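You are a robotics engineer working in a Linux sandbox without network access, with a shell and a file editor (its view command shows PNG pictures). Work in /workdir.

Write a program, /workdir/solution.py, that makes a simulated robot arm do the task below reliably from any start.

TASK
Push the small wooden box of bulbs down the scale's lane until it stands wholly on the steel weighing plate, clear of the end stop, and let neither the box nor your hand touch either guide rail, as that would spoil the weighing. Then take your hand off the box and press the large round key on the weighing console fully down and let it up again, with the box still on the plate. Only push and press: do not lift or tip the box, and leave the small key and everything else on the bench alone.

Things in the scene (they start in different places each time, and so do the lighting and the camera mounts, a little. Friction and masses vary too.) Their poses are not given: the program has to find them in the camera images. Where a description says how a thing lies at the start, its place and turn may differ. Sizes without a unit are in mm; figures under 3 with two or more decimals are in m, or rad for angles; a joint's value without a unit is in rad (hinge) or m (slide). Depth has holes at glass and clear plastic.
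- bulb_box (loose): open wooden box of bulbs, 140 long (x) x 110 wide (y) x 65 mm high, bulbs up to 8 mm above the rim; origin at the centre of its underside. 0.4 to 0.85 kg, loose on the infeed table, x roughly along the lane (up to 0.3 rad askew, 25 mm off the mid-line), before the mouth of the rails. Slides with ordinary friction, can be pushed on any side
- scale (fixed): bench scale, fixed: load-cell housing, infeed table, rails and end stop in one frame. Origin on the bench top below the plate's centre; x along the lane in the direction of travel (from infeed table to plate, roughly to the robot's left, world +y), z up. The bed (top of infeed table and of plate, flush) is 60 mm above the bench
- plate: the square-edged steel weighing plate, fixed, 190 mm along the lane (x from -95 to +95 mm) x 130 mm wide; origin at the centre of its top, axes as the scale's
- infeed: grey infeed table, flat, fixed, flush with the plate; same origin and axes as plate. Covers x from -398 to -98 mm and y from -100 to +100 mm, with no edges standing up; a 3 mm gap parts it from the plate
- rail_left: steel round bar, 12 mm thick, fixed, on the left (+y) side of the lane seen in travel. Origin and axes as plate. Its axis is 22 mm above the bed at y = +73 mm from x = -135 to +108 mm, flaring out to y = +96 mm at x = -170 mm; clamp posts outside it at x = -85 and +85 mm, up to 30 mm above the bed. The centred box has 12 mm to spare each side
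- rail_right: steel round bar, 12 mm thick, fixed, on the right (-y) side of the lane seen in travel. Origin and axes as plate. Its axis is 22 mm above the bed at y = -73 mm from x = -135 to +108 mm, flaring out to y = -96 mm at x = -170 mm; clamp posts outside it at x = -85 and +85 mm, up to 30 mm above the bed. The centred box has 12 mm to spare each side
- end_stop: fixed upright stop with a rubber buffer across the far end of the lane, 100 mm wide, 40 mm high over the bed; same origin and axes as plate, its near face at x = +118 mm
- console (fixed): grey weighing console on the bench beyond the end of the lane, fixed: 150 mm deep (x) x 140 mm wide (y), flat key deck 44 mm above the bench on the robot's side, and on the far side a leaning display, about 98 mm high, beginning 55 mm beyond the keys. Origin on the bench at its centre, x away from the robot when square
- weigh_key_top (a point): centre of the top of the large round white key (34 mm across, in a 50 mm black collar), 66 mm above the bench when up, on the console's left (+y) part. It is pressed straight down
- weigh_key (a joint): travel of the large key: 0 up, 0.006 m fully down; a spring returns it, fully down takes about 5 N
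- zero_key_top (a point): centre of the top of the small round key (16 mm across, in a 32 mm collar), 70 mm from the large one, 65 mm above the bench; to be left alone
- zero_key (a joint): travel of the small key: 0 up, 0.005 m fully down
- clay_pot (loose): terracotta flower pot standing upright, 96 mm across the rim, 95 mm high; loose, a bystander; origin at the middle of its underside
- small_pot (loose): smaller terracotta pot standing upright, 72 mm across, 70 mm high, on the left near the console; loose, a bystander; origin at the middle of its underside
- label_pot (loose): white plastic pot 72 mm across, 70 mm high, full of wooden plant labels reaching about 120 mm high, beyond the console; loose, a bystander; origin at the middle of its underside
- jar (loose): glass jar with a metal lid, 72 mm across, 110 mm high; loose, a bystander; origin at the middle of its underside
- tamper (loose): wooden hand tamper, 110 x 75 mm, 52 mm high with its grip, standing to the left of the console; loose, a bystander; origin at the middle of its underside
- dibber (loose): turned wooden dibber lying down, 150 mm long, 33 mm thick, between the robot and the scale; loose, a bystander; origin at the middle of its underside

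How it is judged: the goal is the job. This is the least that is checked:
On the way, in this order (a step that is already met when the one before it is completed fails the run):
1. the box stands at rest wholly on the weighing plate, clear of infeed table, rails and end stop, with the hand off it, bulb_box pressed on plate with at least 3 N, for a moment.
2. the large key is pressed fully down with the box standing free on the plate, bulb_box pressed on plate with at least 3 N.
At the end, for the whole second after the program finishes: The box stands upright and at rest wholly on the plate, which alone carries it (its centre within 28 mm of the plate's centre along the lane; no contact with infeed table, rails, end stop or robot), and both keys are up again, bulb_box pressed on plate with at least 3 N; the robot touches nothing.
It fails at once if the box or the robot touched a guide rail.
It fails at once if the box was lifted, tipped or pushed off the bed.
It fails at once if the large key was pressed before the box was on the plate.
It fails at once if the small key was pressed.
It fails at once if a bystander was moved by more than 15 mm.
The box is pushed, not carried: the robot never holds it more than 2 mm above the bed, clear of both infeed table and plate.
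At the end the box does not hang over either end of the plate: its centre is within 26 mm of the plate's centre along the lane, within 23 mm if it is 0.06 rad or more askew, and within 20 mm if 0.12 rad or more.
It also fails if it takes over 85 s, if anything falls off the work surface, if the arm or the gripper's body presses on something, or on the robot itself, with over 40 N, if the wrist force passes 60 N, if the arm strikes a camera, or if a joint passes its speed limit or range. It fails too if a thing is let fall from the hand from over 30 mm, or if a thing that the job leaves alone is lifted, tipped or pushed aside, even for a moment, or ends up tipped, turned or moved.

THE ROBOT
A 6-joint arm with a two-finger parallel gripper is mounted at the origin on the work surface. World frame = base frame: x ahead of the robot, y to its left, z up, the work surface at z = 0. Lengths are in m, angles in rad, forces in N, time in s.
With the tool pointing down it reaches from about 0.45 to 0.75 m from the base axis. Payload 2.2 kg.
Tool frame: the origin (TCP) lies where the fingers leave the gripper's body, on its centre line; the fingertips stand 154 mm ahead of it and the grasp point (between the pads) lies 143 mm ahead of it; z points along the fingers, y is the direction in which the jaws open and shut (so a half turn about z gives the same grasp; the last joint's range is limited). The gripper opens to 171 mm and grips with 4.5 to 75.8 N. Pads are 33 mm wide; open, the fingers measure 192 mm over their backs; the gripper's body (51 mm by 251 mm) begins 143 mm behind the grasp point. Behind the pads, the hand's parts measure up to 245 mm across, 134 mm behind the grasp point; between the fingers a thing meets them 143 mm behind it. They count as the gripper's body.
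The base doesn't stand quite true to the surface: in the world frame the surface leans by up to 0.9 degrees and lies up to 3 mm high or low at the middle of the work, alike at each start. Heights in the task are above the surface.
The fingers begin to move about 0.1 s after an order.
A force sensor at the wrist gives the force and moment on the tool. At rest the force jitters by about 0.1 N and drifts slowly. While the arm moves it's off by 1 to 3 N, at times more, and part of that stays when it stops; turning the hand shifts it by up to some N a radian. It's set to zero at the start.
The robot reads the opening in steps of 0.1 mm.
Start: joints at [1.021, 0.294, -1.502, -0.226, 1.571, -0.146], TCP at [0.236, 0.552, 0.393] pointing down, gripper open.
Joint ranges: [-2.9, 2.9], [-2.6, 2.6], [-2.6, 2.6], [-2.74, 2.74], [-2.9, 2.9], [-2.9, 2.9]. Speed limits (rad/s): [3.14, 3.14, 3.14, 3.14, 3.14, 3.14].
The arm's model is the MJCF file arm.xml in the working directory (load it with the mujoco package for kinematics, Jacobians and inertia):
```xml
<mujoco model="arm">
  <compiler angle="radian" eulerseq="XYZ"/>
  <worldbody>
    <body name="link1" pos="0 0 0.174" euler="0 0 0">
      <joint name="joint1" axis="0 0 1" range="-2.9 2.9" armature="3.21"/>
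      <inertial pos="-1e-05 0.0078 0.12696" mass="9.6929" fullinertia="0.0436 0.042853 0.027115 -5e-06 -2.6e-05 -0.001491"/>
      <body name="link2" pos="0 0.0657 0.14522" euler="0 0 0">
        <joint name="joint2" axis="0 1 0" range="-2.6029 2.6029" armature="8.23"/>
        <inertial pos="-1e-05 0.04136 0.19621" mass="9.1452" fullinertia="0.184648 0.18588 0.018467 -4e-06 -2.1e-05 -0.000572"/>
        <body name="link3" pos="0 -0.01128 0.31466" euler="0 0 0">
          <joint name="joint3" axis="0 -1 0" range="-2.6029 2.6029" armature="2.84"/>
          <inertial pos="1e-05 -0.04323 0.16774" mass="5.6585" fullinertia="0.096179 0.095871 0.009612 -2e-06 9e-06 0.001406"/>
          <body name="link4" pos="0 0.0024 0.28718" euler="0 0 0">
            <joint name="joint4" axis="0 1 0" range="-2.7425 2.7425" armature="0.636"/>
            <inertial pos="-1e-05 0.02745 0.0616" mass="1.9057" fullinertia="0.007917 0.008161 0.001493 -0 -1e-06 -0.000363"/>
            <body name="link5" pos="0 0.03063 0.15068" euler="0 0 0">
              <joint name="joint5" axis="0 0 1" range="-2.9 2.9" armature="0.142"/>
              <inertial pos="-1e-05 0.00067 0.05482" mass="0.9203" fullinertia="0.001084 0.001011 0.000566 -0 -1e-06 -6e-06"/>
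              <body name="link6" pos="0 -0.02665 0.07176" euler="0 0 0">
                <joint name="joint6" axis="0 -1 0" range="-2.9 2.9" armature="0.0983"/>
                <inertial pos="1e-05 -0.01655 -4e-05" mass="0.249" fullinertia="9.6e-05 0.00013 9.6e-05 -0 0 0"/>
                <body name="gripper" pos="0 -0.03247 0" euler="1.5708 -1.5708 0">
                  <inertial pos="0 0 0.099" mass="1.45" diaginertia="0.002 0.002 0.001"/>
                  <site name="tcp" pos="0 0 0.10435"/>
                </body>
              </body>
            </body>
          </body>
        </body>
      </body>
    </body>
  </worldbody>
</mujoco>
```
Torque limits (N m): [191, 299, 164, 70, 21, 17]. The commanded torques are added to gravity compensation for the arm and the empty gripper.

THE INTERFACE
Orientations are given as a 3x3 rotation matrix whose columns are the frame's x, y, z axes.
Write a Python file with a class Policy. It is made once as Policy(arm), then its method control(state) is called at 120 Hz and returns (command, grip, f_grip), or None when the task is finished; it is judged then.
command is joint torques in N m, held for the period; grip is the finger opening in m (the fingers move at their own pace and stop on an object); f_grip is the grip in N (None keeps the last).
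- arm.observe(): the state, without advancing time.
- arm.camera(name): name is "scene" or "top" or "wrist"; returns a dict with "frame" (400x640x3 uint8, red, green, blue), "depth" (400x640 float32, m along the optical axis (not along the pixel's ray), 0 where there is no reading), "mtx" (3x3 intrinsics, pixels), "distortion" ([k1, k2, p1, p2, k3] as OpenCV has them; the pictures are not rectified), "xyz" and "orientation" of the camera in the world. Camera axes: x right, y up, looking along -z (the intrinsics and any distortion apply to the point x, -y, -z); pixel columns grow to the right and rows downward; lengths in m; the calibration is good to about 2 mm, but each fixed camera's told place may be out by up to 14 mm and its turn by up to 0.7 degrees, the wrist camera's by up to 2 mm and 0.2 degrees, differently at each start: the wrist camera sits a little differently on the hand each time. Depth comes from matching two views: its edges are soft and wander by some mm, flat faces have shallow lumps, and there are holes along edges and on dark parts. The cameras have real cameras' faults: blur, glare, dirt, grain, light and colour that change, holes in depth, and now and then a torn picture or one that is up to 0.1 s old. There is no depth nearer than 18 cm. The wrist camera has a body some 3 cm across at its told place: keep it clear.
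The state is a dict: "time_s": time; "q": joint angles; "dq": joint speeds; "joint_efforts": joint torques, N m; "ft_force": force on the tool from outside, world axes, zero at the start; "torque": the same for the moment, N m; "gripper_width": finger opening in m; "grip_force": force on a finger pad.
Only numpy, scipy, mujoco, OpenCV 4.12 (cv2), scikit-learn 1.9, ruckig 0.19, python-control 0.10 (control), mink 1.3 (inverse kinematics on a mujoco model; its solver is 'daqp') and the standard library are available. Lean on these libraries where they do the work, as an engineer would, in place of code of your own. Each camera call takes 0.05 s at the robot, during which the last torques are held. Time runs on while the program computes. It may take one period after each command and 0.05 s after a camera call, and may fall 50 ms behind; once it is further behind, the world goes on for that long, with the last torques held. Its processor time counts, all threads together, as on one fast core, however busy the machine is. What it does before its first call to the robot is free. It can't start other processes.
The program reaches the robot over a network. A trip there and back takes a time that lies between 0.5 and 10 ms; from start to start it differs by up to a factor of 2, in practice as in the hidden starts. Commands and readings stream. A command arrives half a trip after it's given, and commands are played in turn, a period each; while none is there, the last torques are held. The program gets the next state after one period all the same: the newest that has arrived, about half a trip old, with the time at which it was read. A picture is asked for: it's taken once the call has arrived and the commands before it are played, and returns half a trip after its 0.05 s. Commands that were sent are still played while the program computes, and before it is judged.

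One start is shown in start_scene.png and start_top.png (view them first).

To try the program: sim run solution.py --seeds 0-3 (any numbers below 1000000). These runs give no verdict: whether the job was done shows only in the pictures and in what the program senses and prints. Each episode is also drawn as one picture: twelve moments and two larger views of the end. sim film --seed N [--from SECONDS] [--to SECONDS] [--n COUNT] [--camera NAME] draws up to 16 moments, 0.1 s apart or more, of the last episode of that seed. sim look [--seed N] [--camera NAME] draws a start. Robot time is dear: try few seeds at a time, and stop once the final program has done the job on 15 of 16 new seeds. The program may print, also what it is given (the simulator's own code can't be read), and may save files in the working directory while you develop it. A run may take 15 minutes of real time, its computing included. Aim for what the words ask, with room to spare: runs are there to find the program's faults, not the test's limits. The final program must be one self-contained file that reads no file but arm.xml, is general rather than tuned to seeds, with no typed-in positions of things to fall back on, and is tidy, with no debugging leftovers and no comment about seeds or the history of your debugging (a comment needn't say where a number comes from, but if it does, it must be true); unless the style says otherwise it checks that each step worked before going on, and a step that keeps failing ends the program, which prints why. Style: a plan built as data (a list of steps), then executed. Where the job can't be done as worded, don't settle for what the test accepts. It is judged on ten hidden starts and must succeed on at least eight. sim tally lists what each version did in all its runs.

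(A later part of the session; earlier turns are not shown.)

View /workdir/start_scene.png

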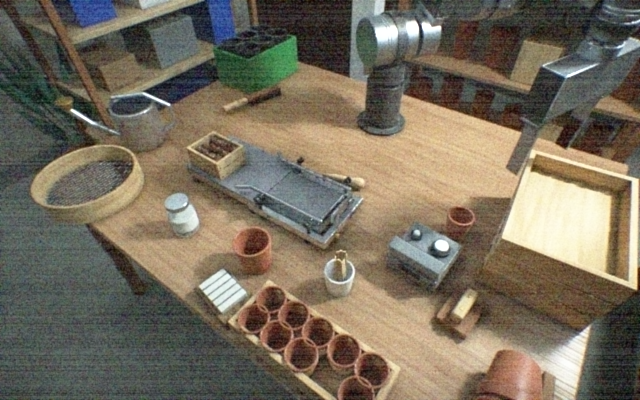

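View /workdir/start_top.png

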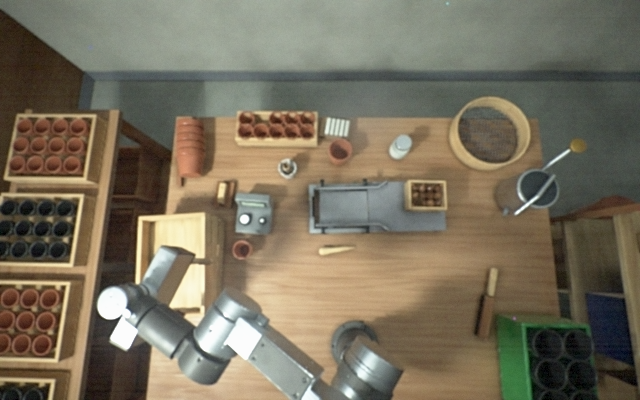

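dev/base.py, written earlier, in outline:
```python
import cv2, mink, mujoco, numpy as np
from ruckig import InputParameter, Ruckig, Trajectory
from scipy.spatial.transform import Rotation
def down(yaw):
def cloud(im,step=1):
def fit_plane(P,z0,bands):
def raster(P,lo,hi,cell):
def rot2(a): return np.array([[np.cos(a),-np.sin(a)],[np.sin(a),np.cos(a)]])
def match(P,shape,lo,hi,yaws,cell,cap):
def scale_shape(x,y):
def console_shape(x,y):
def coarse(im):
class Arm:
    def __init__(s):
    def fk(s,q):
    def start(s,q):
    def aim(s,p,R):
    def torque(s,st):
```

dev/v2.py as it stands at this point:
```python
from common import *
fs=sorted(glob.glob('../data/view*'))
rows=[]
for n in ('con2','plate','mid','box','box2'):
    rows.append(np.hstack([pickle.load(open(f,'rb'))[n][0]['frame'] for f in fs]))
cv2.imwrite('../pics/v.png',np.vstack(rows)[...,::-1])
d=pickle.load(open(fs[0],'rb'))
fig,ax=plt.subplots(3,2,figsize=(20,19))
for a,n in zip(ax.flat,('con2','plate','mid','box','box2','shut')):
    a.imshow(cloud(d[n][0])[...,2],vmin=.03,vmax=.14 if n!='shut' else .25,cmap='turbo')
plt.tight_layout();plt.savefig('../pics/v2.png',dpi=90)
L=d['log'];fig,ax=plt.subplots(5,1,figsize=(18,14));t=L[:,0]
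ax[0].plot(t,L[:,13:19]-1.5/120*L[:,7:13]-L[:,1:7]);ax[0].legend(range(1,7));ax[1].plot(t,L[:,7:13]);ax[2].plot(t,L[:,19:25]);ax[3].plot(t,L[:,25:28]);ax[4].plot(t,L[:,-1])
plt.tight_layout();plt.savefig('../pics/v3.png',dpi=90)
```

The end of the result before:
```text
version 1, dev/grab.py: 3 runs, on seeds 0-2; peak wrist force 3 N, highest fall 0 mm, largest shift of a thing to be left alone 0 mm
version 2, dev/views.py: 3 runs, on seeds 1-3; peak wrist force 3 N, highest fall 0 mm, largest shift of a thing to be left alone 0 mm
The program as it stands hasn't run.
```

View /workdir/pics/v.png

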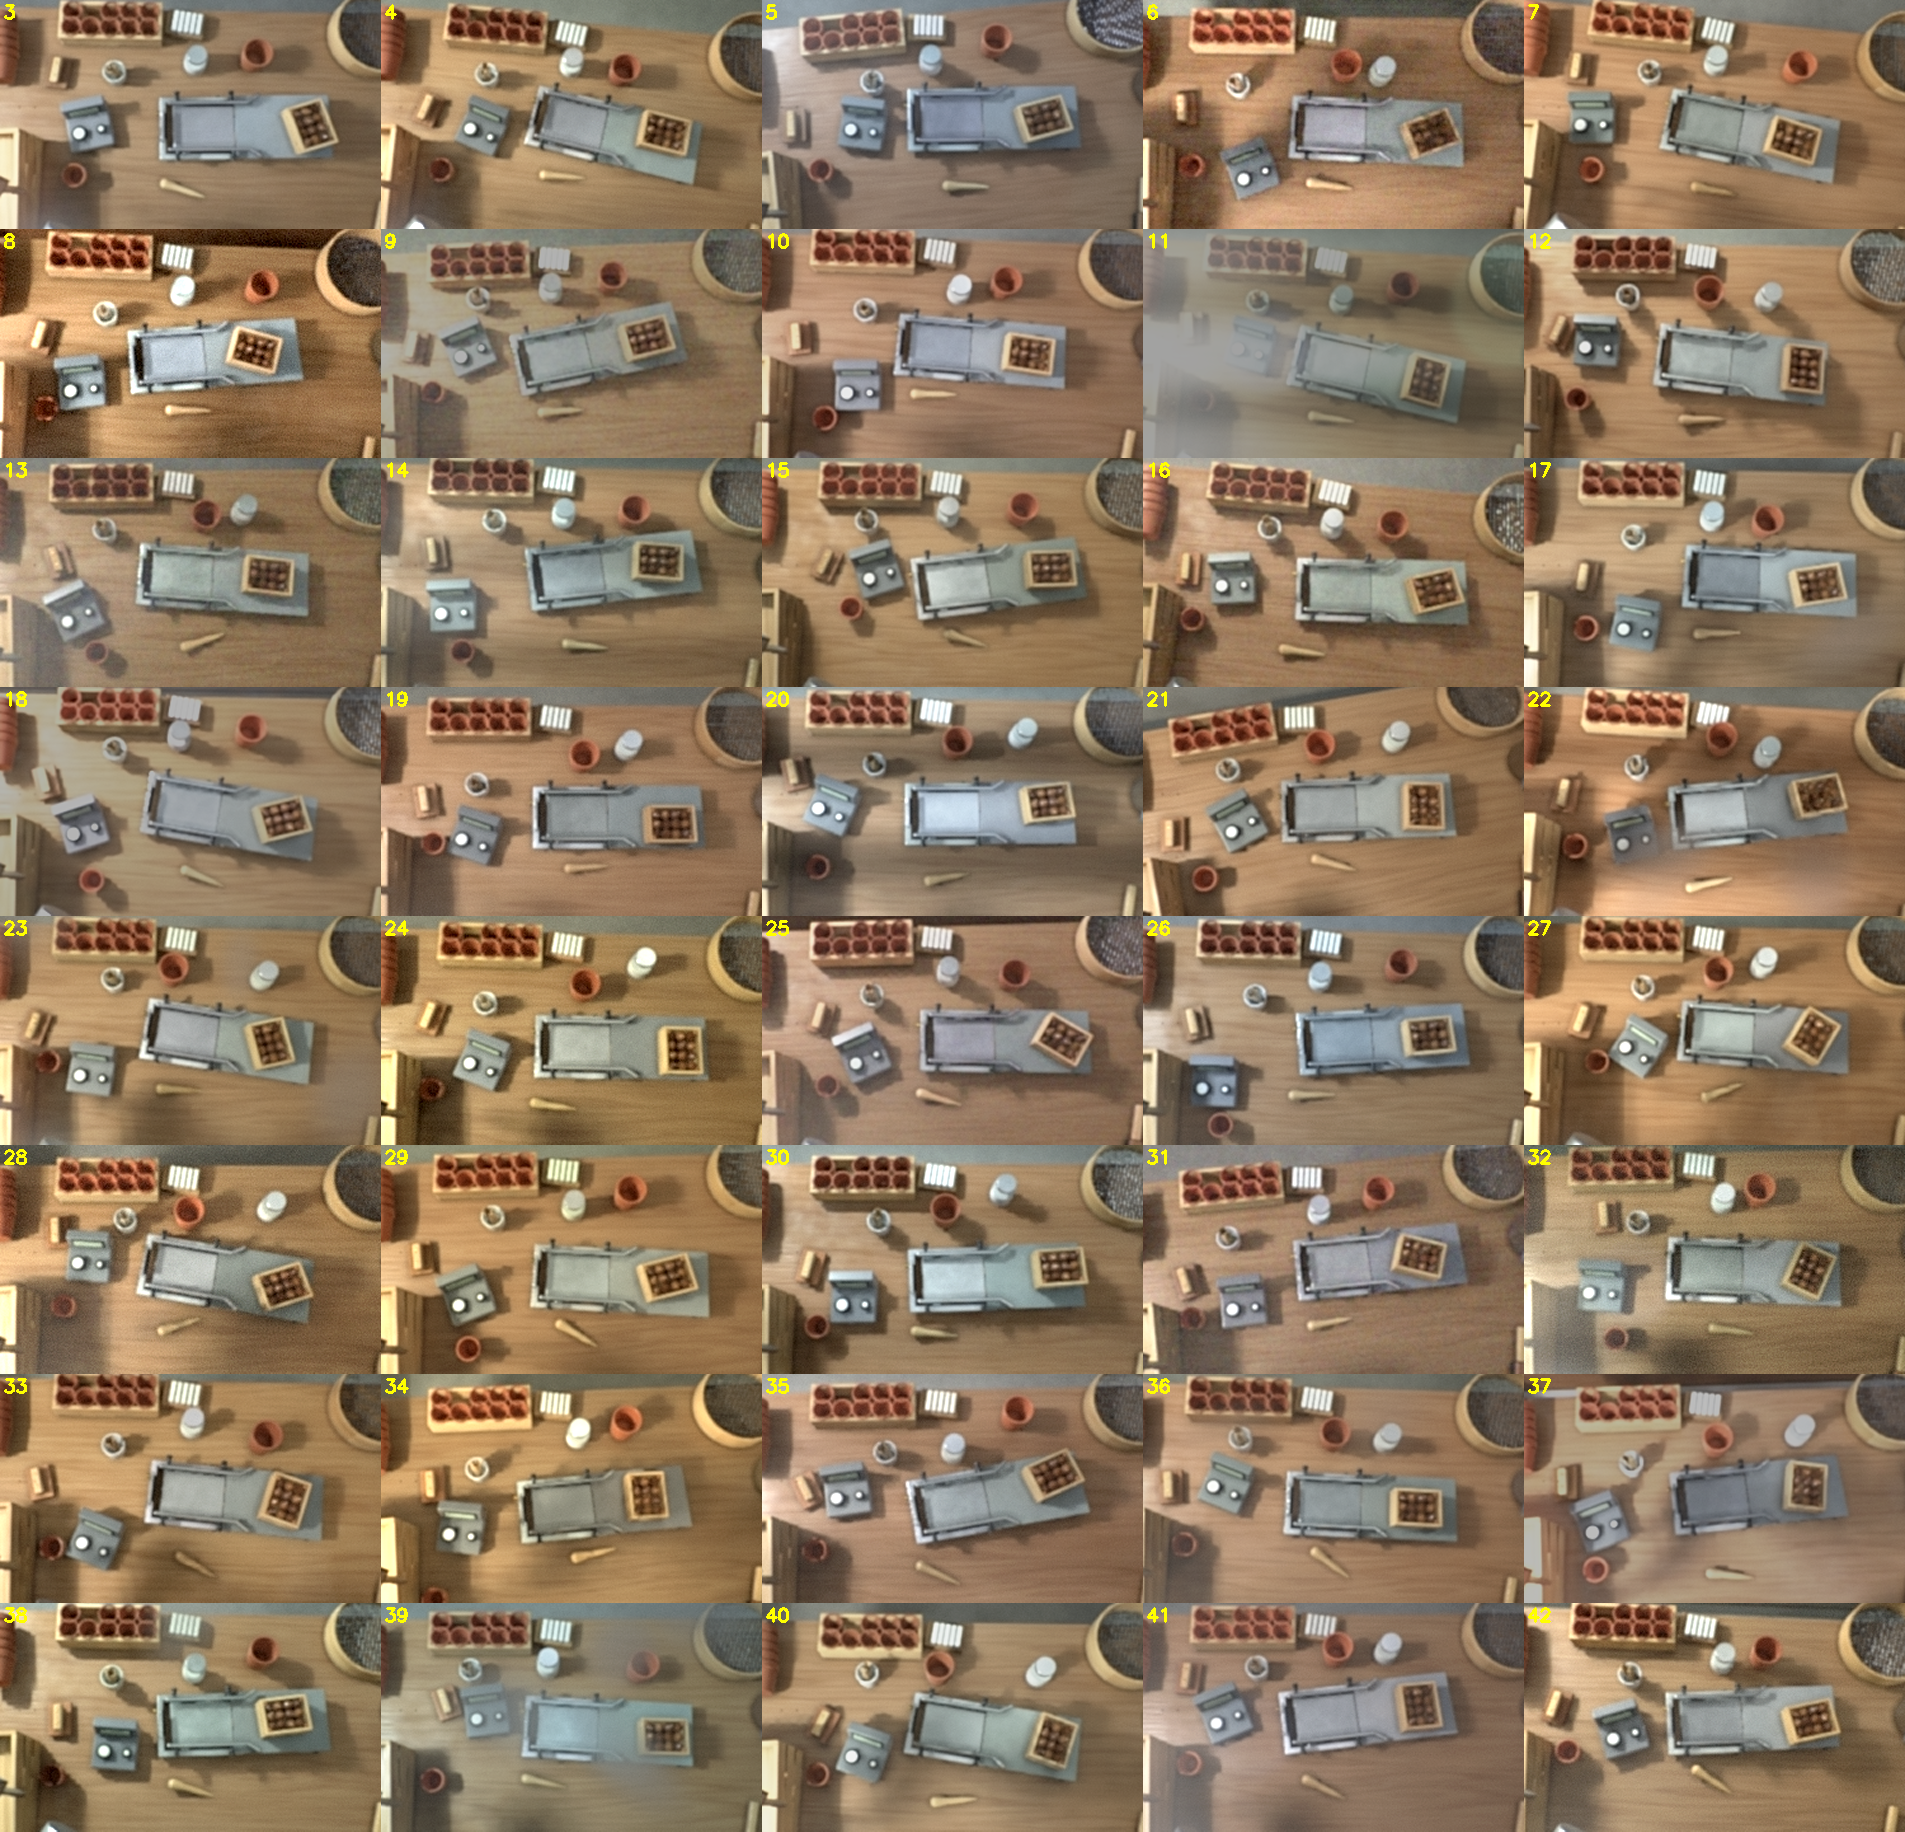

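```bash
cd /workdir; cat > dev/f1.py <<'E'
import sys;sys.path.insert(0,'dev')
from base import *
import glob,pickle
import matplotlib; matplotlib.use('Agg'); import matplotlib.pyplot as plt
A=Arm();fs=sorted(glob.glob('data/view*'))
fig,ax=plt.subplots(3,4,figsize=(21,15))
for i,f in enumerate(fs):
    d=pickle.load(open(f,'rb'));im=d['con2'][0];p,R=A.fk(d['con2_q'])
    for j,y in enumerate((-.0857,.0857)):
        x,z=np.meshgrid(np.arange(-.04,.04,.0002),np.arange(-.14,.01,.0002))
        W=np.stack([x,x*0+y,z],-1)@R.T+p;C=(W-im['xyz'])@im['orientation'];K=im['mtx']
        u=K[0,0]*C[...,0]/-C[...,2]+K[0,2];v=K[1,1]*C[...,1]/C[...,2]+K[1,2]
        g=cv2.remap(im['frame'],u.astype('f'),v.astype('f'),1);g=(g/255.)**.5
        ax[i,j].imshow(g,extent=(-40,40,10,-140));ax[i,j].axvline(16.5,c='y',lw=.5);ax[i,j].axvline(-16.5,c='y',lw=.5)
    T=(cloud(d['shut'][0])-A.fk(d['shut_q'])[0])@A.fk(d['shut_q'])[1];T=T[T[:,2]<.02]*1e3
    ax[i,2].scatter(T[:,1],T[:,2],c=T[:,0],s=2,vmin=10,vmax=22);ax[i,2].set_xlim(-30,30);ax[i,2].set_ylim(10,-60);ax[i,2].grid()
    ax[i,3].scatter(T[:,0],T[:,2],s=2);ax[i,3].set_xlim(0,30);ax[i,3].set_ylim(10,-60);ax[i,3].grid()
plt.tight_layout();plt.savefig('pics/v.png',dpi=85)
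L=np.vstack([pickle.load(open(f,'rb'))['log'] for f in fs])
A.m.opt.gravity[:]=0
E
python dev/f1.py
```

View /workdir/pics/v.png

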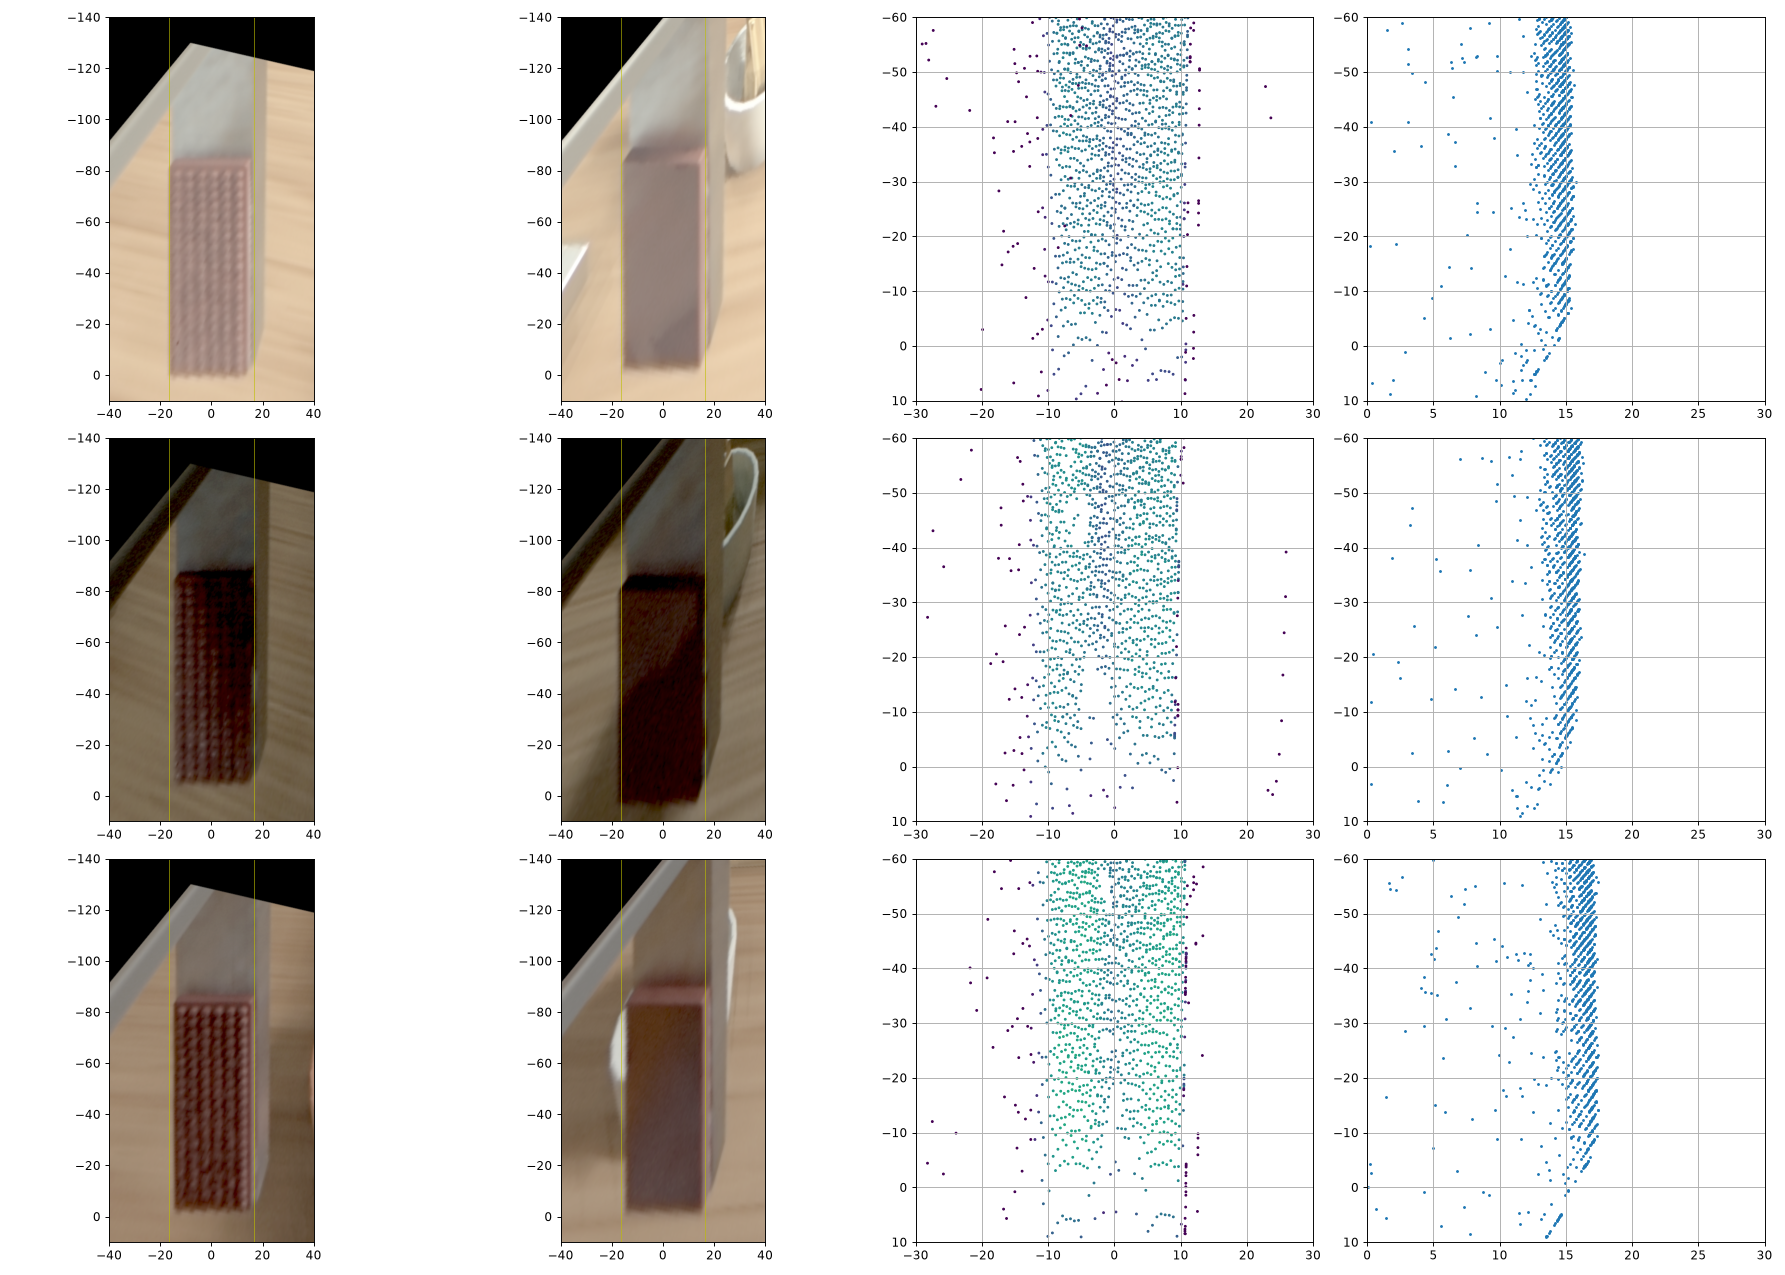

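```bash
cd /workdir; cat > dev/f2.py <<'E'
import sys;sys.path.insert(0,'dev')
from base import *
import glob,pickle
import matplotlib; matplotlib.use('Agg'); import matplotlib.pyplot as plt
fs=sorted(glob.glob('data/view*'))
fig,ax=plt.subplots(3,4,figsize=(22,15))
for i,f in enumerate(fs):
    d=pickle.load(open(f,'rb'));sc,k=d['coarse']
    for n in ('con2','plate','mid','box','box2'):
        P=cloud(d[n][0],2);c=fit_plane(P,0,(.02,.006,.003));h=P[:,2]-P[:,:2]@c[:2]-c[2]
        print(n,c.round(4),np.median(h[abs(h-.06)<.004]).round(4),np.std(h[abs(h)<.003]).round(4),np.median(h[abs(h-.125)<.004]).round(4))
    P=cloud(d['con2'][0]);c=fit_plane(P,0,(.02,.006,.003));h=P[:,2]-P[:,:2]@c[:2]-c[2]
    L=(P[:,:2]-k[:2])@rot2(k[2]);m=(abs(L)<.1).all(1)
    ax[i,0].scatter(*L[m].T,c=h[m],s=2,vmin=.04,vmax=.1,cmap='turbo');ax[i,0].set_aspect(1)
    m&=(h>.04)&(L[:,1]>0)&(L[:,1]<.06);ax[i,1].scatter(L[m,0],h[m],s=1);ax[i,1].grid()
    P=cloud(d['plate'][0]);c=fit_plane(P,0,(.02,.006,.003));h=P[:,2]-P[:,:2]@c[:2]-c[2]
    L=(P[:,:2]-sc[:2])@rot2(sc[2]);m=(abs(L[:,1])<.15)&(h>.076)&(h<.11)
    ax[i,2].scatter(*L[m].T,c=h[m],s=2,vmin=.076,vmax=.1,cmap='turbo');ax[i,2].set_aspect(1);ax[i,2].grid()
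    P=cloud(d['box'][0]);c=fit_plane(P,0,(.02,.006,.003));h=P[:,2]-P[:,:2]@c[:2]-c[2]
    L=(P[:,:2]-sc[:2])@rot2(sc[2]);m=(abs(L[:,1])<.13)&(h>.1)&(h<.14)
    ax[i,3].scatter(*L[m].T,c=h[m],s=2,vmin=.1,vmax=.135,cmap='turbo');ax[i,3].set_aspect(1);ax[i,3].grid()
plt.tight_layout();plt.savefig('pics/v.png',dpi=85)
E
python dev/f2.py
```

View /workdir/pics/v.png

```text
con2 [ 0.0051  0.0054 -0.0016] 0.0591 0.0008 0.1257
plate [ 0.0051  0.0056 -0.0016] 0.0598 0.0009 0.1245
mid [ 0.005   0.0057 -0.0015] 0.0599 0.0009 0.1241
box [ 0.005   0.0057 -0.0015] 0.06 0.0008 0.1242
box2 [ 0.0044  0.0036 -0.0015] 0.0599 0.0008 0.1241
con2 [0.0029 0.0043 0.0001] 0.059 0.0008 0.1252
plate [ 0.0029  0.0045 -0.0002] 0.0599 0.0009 0.1251
mid [ 0.0029  0.0046 -0.0002] 0.0599 0.0009 0.1242
box [ 0.0029  0.0043 -0.0003] 0.06 0.0008 0.1243
box2 [ 0.0032  0.0058 -0.0002] 0.06 0.0009 0.1242
con2 [0.0022 0.0046 0.0014] 0.0592 0.0008 0.1254
plate [0.002  0.0045 0.0014] 0.0599 0.0009 0.1237
mid [0.0021 0.0044 0.0013] 0.0599 0.0009 0.1241
box [0.0021 0.0045 0.0013] 0.06 0.0008 0.1241
box2 [0.0031 0.0065 0.0013] 0.0599 0.0009 0.1241
```

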